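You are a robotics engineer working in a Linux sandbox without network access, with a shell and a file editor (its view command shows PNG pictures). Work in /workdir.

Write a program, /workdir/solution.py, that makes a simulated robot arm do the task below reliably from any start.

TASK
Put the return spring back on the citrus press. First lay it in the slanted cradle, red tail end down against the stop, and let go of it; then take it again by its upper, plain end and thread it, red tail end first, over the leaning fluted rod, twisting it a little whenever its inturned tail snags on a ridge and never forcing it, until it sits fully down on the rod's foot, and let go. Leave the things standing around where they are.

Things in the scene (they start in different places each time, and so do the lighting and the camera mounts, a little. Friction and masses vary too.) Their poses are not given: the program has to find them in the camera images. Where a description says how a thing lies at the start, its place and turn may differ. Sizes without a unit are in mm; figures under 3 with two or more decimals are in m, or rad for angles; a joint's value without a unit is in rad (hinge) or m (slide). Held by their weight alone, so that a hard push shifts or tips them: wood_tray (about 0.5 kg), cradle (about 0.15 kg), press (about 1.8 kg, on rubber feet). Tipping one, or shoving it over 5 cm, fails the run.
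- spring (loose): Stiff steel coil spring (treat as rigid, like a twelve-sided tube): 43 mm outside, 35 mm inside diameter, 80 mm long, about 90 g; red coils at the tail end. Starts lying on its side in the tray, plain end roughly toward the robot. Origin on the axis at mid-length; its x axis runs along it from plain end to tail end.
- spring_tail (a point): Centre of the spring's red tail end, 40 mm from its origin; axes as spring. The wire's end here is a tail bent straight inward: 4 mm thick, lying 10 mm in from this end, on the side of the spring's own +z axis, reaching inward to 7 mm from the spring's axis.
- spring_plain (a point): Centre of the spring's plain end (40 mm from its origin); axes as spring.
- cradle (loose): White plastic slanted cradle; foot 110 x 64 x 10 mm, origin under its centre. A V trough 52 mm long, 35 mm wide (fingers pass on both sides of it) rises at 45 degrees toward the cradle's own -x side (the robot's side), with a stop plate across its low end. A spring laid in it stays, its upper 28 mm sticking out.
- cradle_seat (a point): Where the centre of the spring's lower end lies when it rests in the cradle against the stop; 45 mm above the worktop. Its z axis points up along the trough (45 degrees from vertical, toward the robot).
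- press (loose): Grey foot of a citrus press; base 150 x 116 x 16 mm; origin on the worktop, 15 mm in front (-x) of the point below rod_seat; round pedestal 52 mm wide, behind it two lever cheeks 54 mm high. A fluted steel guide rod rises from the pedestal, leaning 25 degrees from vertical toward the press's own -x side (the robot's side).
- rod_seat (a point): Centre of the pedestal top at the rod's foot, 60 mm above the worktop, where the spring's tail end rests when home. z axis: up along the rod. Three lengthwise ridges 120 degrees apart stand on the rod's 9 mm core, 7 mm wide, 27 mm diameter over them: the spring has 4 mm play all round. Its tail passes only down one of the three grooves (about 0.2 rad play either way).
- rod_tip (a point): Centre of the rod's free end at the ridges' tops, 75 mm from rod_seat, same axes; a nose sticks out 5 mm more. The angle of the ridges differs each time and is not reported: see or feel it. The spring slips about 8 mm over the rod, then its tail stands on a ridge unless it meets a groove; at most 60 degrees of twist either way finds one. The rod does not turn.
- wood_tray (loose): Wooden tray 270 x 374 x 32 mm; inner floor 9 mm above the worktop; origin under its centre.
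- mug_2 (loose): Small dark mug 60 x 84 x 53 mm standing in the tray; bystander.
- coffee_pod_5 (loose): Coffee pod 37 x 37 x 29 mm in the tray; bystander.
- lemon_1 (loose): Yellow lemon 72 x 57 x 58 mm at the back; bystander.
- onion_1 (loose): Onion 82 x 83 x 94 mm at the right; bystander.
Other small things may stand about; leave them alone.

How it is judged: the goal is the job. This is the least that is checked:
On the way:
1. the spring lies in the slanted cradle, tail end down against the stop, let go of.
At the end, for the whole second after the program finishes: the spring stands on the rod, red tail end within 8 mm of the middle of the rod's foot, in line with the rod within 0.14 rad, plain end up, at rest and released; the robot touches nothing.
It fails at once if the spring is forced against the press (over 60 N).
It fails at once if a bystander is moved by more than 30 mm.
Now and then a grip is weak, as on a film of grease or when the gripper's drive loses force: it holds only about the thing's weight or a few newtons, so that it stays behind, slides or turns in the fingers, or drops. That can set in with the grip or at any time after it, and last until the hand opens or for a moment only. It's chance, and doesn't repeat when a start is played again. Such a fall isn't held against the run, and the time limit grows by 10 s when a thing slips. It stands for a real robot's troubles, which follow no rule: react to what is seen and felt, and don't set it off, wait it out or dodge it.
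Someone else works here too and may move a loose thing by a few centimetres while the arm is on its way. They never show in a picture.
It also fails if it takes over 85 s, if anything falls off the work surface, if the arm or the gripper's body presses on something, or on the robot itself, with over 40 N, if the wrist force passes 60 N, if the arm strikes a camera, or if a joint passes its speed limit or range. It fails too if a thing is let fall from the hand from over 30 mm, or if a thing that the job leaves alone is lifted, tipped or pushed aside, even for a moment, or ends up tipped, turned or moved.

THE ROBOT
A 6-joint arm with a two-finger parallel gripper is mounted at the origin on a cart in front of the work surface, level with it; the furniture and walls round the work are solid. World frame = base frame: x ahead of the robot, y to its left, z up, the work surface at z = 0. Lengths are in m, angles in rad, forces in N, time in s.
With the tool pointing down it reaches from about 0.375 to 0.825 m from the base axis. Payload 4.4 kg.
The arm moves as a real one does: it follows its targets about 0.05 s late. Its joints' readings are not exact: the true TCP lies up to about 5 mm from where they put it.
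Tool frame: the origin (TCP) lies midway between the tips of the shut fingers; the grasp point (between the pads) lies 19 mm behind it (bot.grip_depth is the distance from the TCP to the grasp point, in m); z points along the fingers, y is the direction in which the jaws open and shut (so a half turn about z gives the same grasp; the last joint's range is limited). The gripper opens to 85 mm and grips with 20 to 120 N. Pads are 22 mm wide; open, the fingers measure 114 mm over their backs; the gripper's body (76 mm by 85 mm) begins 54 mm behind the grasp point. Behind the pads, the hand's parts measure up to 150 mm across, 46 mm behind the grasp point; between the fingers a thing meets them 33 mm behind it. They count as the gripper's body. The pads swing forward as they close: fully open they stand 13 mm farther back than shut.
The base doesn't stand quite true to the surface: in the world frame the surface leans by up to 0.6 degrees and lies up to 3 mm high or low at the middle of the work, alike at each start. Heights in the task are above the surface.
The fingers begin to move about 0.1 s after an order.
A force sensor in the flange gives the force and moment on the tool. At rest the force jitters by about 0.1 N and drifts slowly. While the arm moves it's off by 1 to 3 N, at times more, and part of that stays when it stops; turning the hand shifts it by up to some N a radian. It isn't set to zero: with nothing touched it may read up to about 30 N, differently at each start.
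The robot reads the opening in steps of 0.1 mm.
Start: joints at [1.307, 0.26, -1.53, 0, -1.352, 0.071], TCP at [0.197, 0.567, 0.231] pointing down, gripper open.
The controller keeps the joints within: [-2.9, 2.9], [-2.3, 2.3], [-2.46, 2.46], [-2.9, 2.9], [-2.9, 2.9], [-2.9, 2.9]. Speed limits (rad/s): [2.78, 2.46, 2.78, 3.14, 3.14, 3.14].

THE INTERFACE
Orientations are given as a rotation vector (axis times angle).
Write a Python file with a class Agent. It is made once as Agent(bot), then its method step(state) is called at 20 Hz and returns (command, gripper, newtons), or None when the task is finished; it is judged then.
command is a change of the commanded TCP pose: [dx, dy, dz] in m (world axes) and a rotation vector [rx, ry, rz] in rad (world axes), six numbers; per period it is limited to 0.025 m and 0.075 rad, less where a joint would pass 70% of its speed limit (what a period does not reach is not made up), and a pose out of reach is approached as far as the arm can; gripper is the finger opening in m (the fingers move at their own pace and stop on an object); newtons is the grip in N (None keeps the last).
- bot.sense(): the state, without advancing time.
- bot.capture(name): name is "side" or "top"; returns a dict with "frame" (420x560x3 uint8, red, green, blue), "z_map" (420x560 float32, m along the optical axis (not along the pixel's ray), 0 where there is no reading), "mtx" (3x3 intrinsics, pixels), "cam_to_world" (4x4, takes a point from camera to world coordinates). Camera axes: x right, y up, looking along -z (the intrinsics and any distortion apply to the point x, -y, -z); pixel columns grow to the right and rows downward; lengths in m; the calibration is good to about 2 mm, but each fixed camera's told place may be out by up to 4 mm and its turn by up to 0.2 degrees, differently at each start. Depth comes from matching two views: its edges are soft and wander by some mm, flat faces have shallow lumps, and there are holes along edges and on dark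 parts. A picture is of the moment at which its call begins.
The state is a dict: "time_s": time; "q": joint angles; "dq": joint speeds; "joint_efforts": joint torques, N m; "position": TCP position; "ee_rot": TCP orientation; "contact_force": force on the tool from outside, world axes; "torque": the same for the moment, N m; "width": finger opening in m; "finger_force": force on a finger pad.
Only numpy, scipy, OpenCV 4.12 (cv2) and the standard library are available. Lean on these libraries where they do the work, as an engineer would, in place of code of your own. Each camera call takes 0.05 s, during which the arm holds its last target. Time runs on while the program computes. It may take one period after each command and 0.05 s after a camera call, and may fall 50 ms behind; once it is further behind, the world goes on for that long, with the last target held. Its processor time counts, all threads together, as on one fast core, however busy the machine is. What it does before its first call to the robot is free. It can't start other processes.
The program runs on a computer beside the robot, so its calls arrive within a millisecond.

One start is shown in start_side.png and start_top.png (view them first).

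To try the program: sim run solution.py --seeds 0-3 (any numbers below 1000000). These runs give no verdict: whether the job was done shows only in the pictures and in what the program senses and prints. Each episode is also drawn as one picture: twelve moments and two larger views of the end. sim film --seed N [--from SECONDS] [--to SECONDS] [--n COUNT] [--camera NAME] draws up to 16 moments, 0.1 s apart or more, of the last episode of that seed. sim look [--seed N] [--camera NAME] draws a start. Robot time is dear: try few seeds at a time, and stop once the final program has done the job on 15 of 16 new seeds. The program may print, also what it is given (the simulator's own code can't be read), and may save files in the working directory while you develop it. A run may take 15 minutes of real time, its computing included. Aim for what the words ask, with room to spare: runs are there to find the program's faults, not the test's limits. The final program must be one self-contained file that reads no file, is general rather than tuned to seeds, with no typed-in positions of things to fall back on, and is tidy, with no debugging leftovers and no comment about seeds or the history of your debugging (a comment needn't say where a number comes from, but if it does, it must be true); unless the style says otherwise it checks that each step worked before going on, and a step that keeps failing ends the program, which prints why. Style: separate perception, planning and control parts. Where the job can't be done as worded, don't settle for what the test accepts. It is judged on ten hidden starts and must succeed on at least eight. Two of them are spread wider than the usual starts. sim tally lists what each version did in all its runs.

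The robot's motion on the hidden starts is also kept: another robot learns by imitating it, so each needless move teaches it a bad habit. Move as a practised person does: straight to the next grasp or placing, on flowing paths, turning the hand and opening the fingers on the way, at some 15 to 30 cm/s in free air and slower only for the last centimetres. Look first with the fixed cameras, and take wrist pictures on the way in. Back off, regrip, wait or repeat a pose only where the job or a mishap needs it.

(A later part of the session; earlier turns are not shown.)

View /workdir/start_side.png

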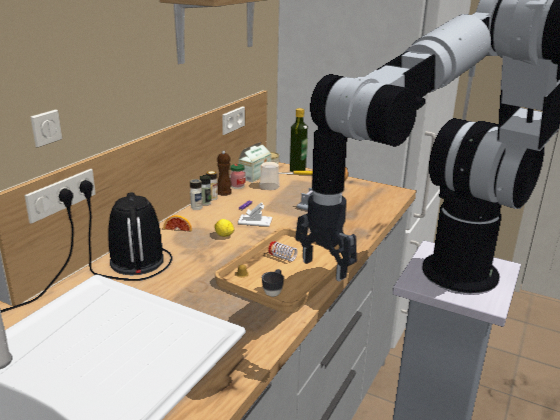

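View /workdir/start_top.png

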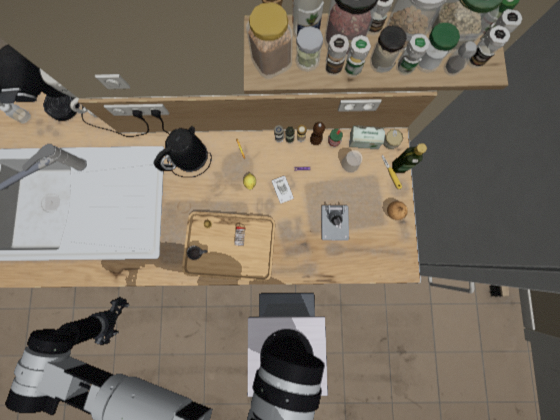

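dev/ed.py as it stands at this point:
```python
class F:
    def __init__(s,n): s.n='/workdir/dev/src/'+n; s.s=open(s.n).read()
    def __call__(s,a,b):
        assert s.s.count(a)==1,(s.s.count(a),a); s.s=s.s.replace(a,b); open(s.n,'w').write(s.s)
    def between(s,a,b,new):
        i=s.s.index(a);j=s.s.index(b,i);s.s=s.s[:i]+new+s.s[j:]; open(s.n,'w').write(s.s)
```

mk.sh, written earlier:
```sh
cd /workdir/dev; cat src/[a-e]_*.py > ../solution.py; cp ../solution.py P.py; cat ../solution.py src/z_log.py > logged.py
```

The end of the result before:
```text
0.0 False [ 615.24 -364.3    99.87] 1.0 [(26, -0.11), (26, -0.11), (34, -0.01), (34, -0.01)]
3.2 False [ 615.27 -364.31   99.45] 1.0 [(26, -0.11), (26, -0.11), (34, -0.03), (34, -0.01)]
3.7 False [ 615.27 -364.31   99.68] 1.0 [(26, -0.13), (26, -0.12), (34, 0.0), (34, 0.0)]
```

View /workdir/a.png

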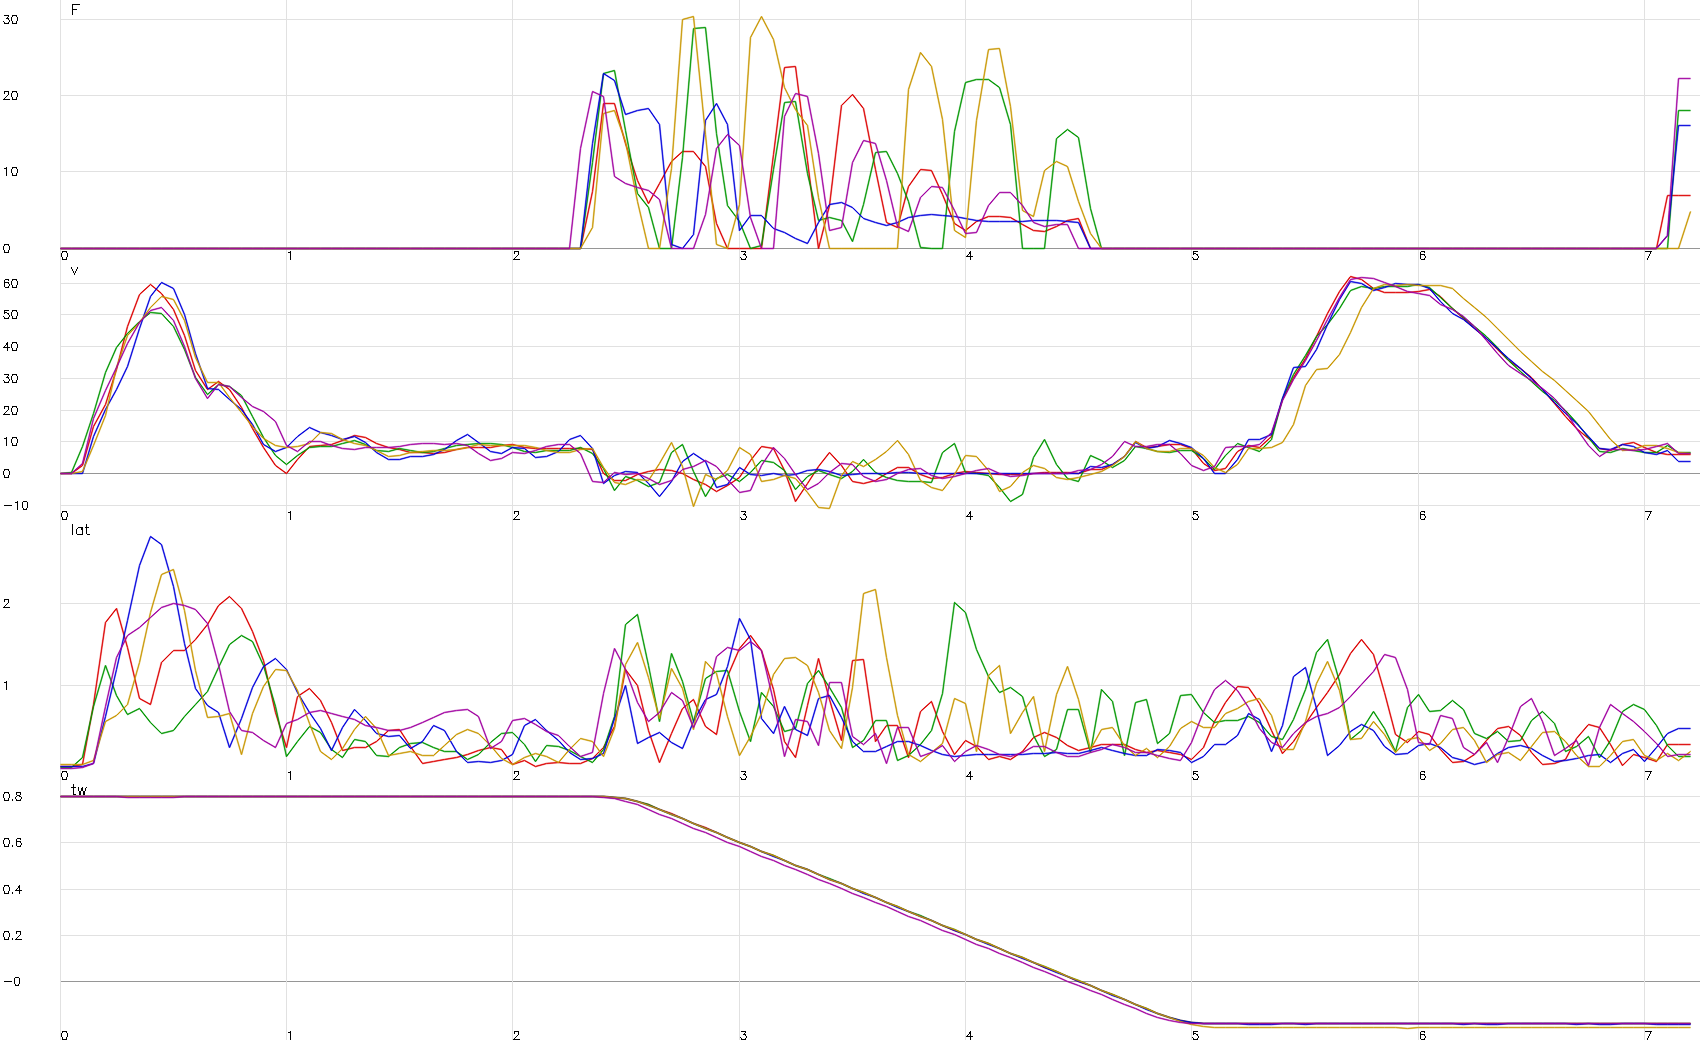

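```bash
cd /workdir/dev; python3 - <<'E'
from ed import F
j=F('e_job.py')
j("speed = 0.0 if abs(guide.rate) < 0.39 else 0.004 if free < 3 else 0.008","speed = 0.0 if abs(guide.rate) < 0.39 else 0.003 if depth < snag + 0.0002 else 0.007")
j("            free = 0 if guide.push > 1.5 else free + 1\n","")
j("snag, rim, free, sweeps = None, np.zeros(3), 0, 0","snag, rim, sweeps = None, np.zeros(3), 0")
j("guide.move(braking(-0.003 - depth, 0.008, 0.025))","guide.move(braking(-0.003 - depth, 0.008 if depth < 0.005 else 0.006, 0.025))")
j("depth > snag + 0.0012","depth > snag + 0.001")
c=F('d_ctl.py')
c("1.6e-5 * (press","1.3e-5 * (press")
E
sh mk.sh; python3 -W ignore fake2.py; cd ..; sim run dev/logged.py --seeds 4-7
```

View /workdir/a.png

```text
seed 4: ran (19.23 s, 0.13 s of it while the program computed)
  peaks (forces smoothed over 0.04 s; joint_speed as a share of its limit): {'wrist_N': 10.3, 'joint_speed': 0.48}
  printed:
    LOG 103328
       grasp [0.543 0.247 0.028] [ 0.998 -0.06  -0.   ] 0.042 65 0.075 0.0
       watch top (array([0.7, 0.1]), 0.79) 0.0 [ 0.2  2.8 -3.8  0.3  0.   0.1]
       watch side (array([ 0.4, -1.5]), 0.77) 0.0 [-3.6  4.1 -6.   4.8  1.1 -0.3]
       gap cradle -1.4 [ 0.4 -0. ] [577.6 -31.9   2. ] {'spring': [-1.1, -0.4]}
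       grasp [ 0.608 -0.032  0.041] [ 0.707  0.005 -0.707] 0.065 15 0.066 0.0
      9.1 s: the spring lies in the cradle
       watch top (array([-0.3, -0.3]), 0.8) 0.0 [-3.7  3.4 -6.3 -0.1 -0.3 -1.8]
       watch side (array([-0.6, -0.4]), 0.69) 0.0 [-3.8  3.1 -6.4 -0.7 -0.3 -5.5]
       watch side (array([ 0. , -0.9]), 0.52) 0.0 [-5.5  3.6 -7.3  0.5  1.2 -6.3]
       watch top None None [-5.5  3.6 -7.3  0.5  1.2 -6.3]
       watch side (array([0.3, 0.1]), 0.6) 0.0002993453492110673 [-4.8  3.8 -7.2  0.2  1.1 -6.2]
       gap press -2.4 [-0.3 -0.4] [ 644.3 -230.7  139.6] {'spring': [-1.1, -0.4], 'press': [-1.7, -0.5]}
     17.8 s: the spring sits on the rod's foot
seed 5: ran (19.71 s, 0.11 s of it while the program computed)
  peaks (forces smoothed over 0.04 s; joint_speed as a share of its limit): {'wrist_N': 12.51, 'joint_speed': 0.48}
  printed:
    LOG 018698
       grasp [0.637 0.279 0.026] [ 0.953  0.304 -0.   ] 0.042 70 0.075 0.0
       watch top (array([ 1.4, -1.1]), 0.76) 0.0 [-2.1  6.4 -6.  -1.5 -0.3 -0.5]
       watch side (array([ 0.9, -0.5]), 0.89) 0.0 [-1.7  7.  -8.7  0.1 -2.1 -0.4]
       8.4 touch to_go 3.0 push 3.9 aside [0. 0.]
       gap cradle -1.0 [ 0.3 -0.1] [ 480.5 -168.9   92.2] {'spring': [0.2, -1.7], 'press': [-0.6, -1.6], 'cradle': [-0.4, -2.0]}
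       grasp [ 0.51  -0.166  0.038] [ 0.707  0.069 -0.704] 0.065 12 0.066 0.0
     10.3 s: the spring lies in the cradle
     10.6 s: the cradle has been moved
       watch top (array([-0.8,  0.2]), 0.79) 0.0 [-2.6  4.2 -9.1  1.3  0.3  0.9]
       watch side (array([ 0.2, -0.2]), 0.73) 0.0 [-2.4  4.5 -9.1  1.3  0.5  0.9]
       watch side (array([0.5, 0.6]), 0.68) 0.0 [ 0.   4.6 -8.3 -0.3 -0.9  1.7]
       watch top None None [ 0.   4.6 -8.3 -0.3 -0.9  1.7]
       watch side (array([-0.1,  0.3]), 0.69) 0.001083595488156594 [ 0.   4.6 -8.3 -0.5 -1.9  1.7]
       17.3 touch to_go 2.6 push 9.9 aside [-0.9 -0.2]
       gap press -0.1 [-1.1 -0.6] [ 663.4 -151.6  -78.6] {'spring': [0.2, -1.7], 'press': [-0.5, -1.6], 'cradle': [-0.4, -2.0]}
     18.3 s: the spring sits on the rod's foot
seed 6: ran (17.93 s, 0.08 s of it while the program computed)
  peaks (forces smoothed over 0.04 s; joint_speed as a share of its limit): {'wrist_N': 15.15, 'joint_speed': 0.49}
  printed:
    LOG 043864
       grasp [0.485 0.193 0.032] [ 0.982 -0.191 -0.   ] 0.042 70 0.075 0.0
       watch top (array([ 1., -0.]), 0.57) 0.0 [ 0.7  3.5  1.8 -0.6 -0.3 -0.1]
       watch side (array([0.1, 0.4]), 0.81) 0.0 [ 2.   3.2  1.9 -1.7 -1.1  0.2]
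       6.9 touch to_go 3.0 push 2.8 aside [0. 0.]
       gap cradle 0.8 [0.1 0.5] [480.1 -71.  -42.2] {'spring': [0.5, -0.5], 'cradle': [-0.0, 0.5]}
       grasp [ 0.51  -0.072  0.046] [ 0.71  -0.028 -0.703] 0.065 26 0.066 0.0
      8.4 s: the spring lies in the cradle
      8.8 s: the cradle has been moved
       watch top (array([-0.4,  0.2]), 0.85) 0.0 [ 2.   2.2  1.4  0.5 -0.3  1.5]
       watch side (array([0.1, 0.7]), 0.8) 0.0 [ 2.   1.8  1.4  0.9 -1.1  5. ]
       watch side (array([0.3, 0.1]), 0.66) 0.0 [ 3.2  1.9  1.6  0.1 -1.4  5.2]
       watch top None None [ 3.2  1.9  1.6  0.1 -1.4  5.2]
       watch side (array([-0.3, -0.4]), 0.66) 0.0013218793896433076 [ 2.1  1.8  1.4  1.  -0.5  5. ]
       15.5 touch to_go 1.4 push 3.8 aside [-0.4 -0.7]
       gap press 0.6 [-1.3 -0.5] [ 596.1 -213.8    3.7] {'spring': [0.5, -0.5], 'cradle': [-0.0, 0.5], 'press': [0.4, 0.4]}
     16.5 s: the spring sits on the rod's foot
seed 7: ran (24.37 s, 0.12 s of it while the program computed)
  peaks (forces smoothed over 0.04 s; joint_speed as a share of its limit): {'wrist_N': 13.5, 'joint_speed': 0.48}
  printed:
    LOG 024293
       grasp [0.482 0.304 0.028] [ 0.828 -0.56  -0.   ] 0.042 65 0.075 -0.4
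      4.7 s: the jaws did not close on the spring
       gap press None None [528.3  -8.2 197.6] {'spring': [-0.6, -1.2], 'cradle': [0.0, -1.6], 'press': [0.2, -1.5]}
       gap cradle None None [ 490.3 -152.1  157.9] {'spring': [-0.6, -1.2], 'cradle': [0.0, -1.6], 'press': [0.2, -1.5]}
       gap cradle None None [ 490.3 -152.1  157.9] {'spring': [-0.6, -1.2], 'cradle': [0.0, -1.6], 'press': [0.2, -1.5]}
       gap press None None [528.2  -8.2 198. ] {'spring': [-0.6, -1.2], 'cradle': [-0.0, -1.6], 'press': [0.2, -1.5]}
       gap cradle None None [ 490.3 -152.1  157.5] {'spring': [-0.6, -1.2], 'cradle': [-0.0, -1.6], 'press': [0.2, -1.5]}
       gap cradle None None [ 490.3 -152.1  157.5] {'spring': [-0.6, -1.2], 'cradle': [-0.0, -1.6], 'press': [0.2, -1.5]}
       grasp [0.482 0.302 0.027] [ 0.805 -0.593  0.028] 0.032 82 0.075 0.0
       watch top (array([1.2, 0.4]), 0.76) 0.0 [ 2.8  3.8 -4.3 -0.9 -0.4 -0.1]
       watch side (array([ 0.6, -1. ]), 0.7) 0.0 [ 0.9  5.9 -5.4  2.1 -0.6 -0.1]
       12.5 touch to_go 1.2 push 3.9 aside [0. 0.]
       gap cradle 0.1 [0.  0.1] [ 490.3 -152.1  157.9] {'spring': [-0.6, -1.2], 'cradle': [0.2, -1.6], 'press': [0.0, -1.3]}
       grasp [ 0.52  -0.148  0.039] [ 0.702  0.117 -0.703] 0.065 12 0.066 0.0
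     14.7 s: the spring lies in the cradle
     15.0 s: the cradle has been moved
       watch top (array([-0.7,  0.3]), 0.8) 0.0 [ 2.   3.6 -6.7  0.4 -1.4  1.1]
       watch side (array([0.3, 0.4]), 0.67) 0.0 [ 2.1  3.6 -6.7  0.8 -1.6  3.8]
     16.6 s: the press has been moved
       watch side (array([-0.3,  0.6]), 0.54) 0.0 [ 2.1  2.9 -6.   0.7 -2.2  4.3]
       watch top None None [ 2.1  2.9 -6.   0.7 -2.2  4.3]
       watch side (array([-0. ,  0.3]), 0.54) 0.001203320954913432 [ 2.4  2.9 -6.   0.4 -3.4  4.4]
       22.0 touch to_go -0.7 push 2.8 aside [-0.3  1.3]
       gap press -0.1 [-0.1 -0. ] [528.5  -8.1 195.7] {'spring': [-0.6, -1.2], 'cradle': [0.2, -1.6], 'press': [0.1, -1.4]}
     23.0 s: the spring sits on the rod's foot
seed 4 drawn, picture: /workdir/pics/film_21_4.png
seed 5 drawn, picture: /workdir/pics/film_21_5.png
seed 6 drawn, picture: /workdir/pics/film_21_6.png
seed 7 drawn, picture: /workdir/pics/film_21_7.png
4 run
```

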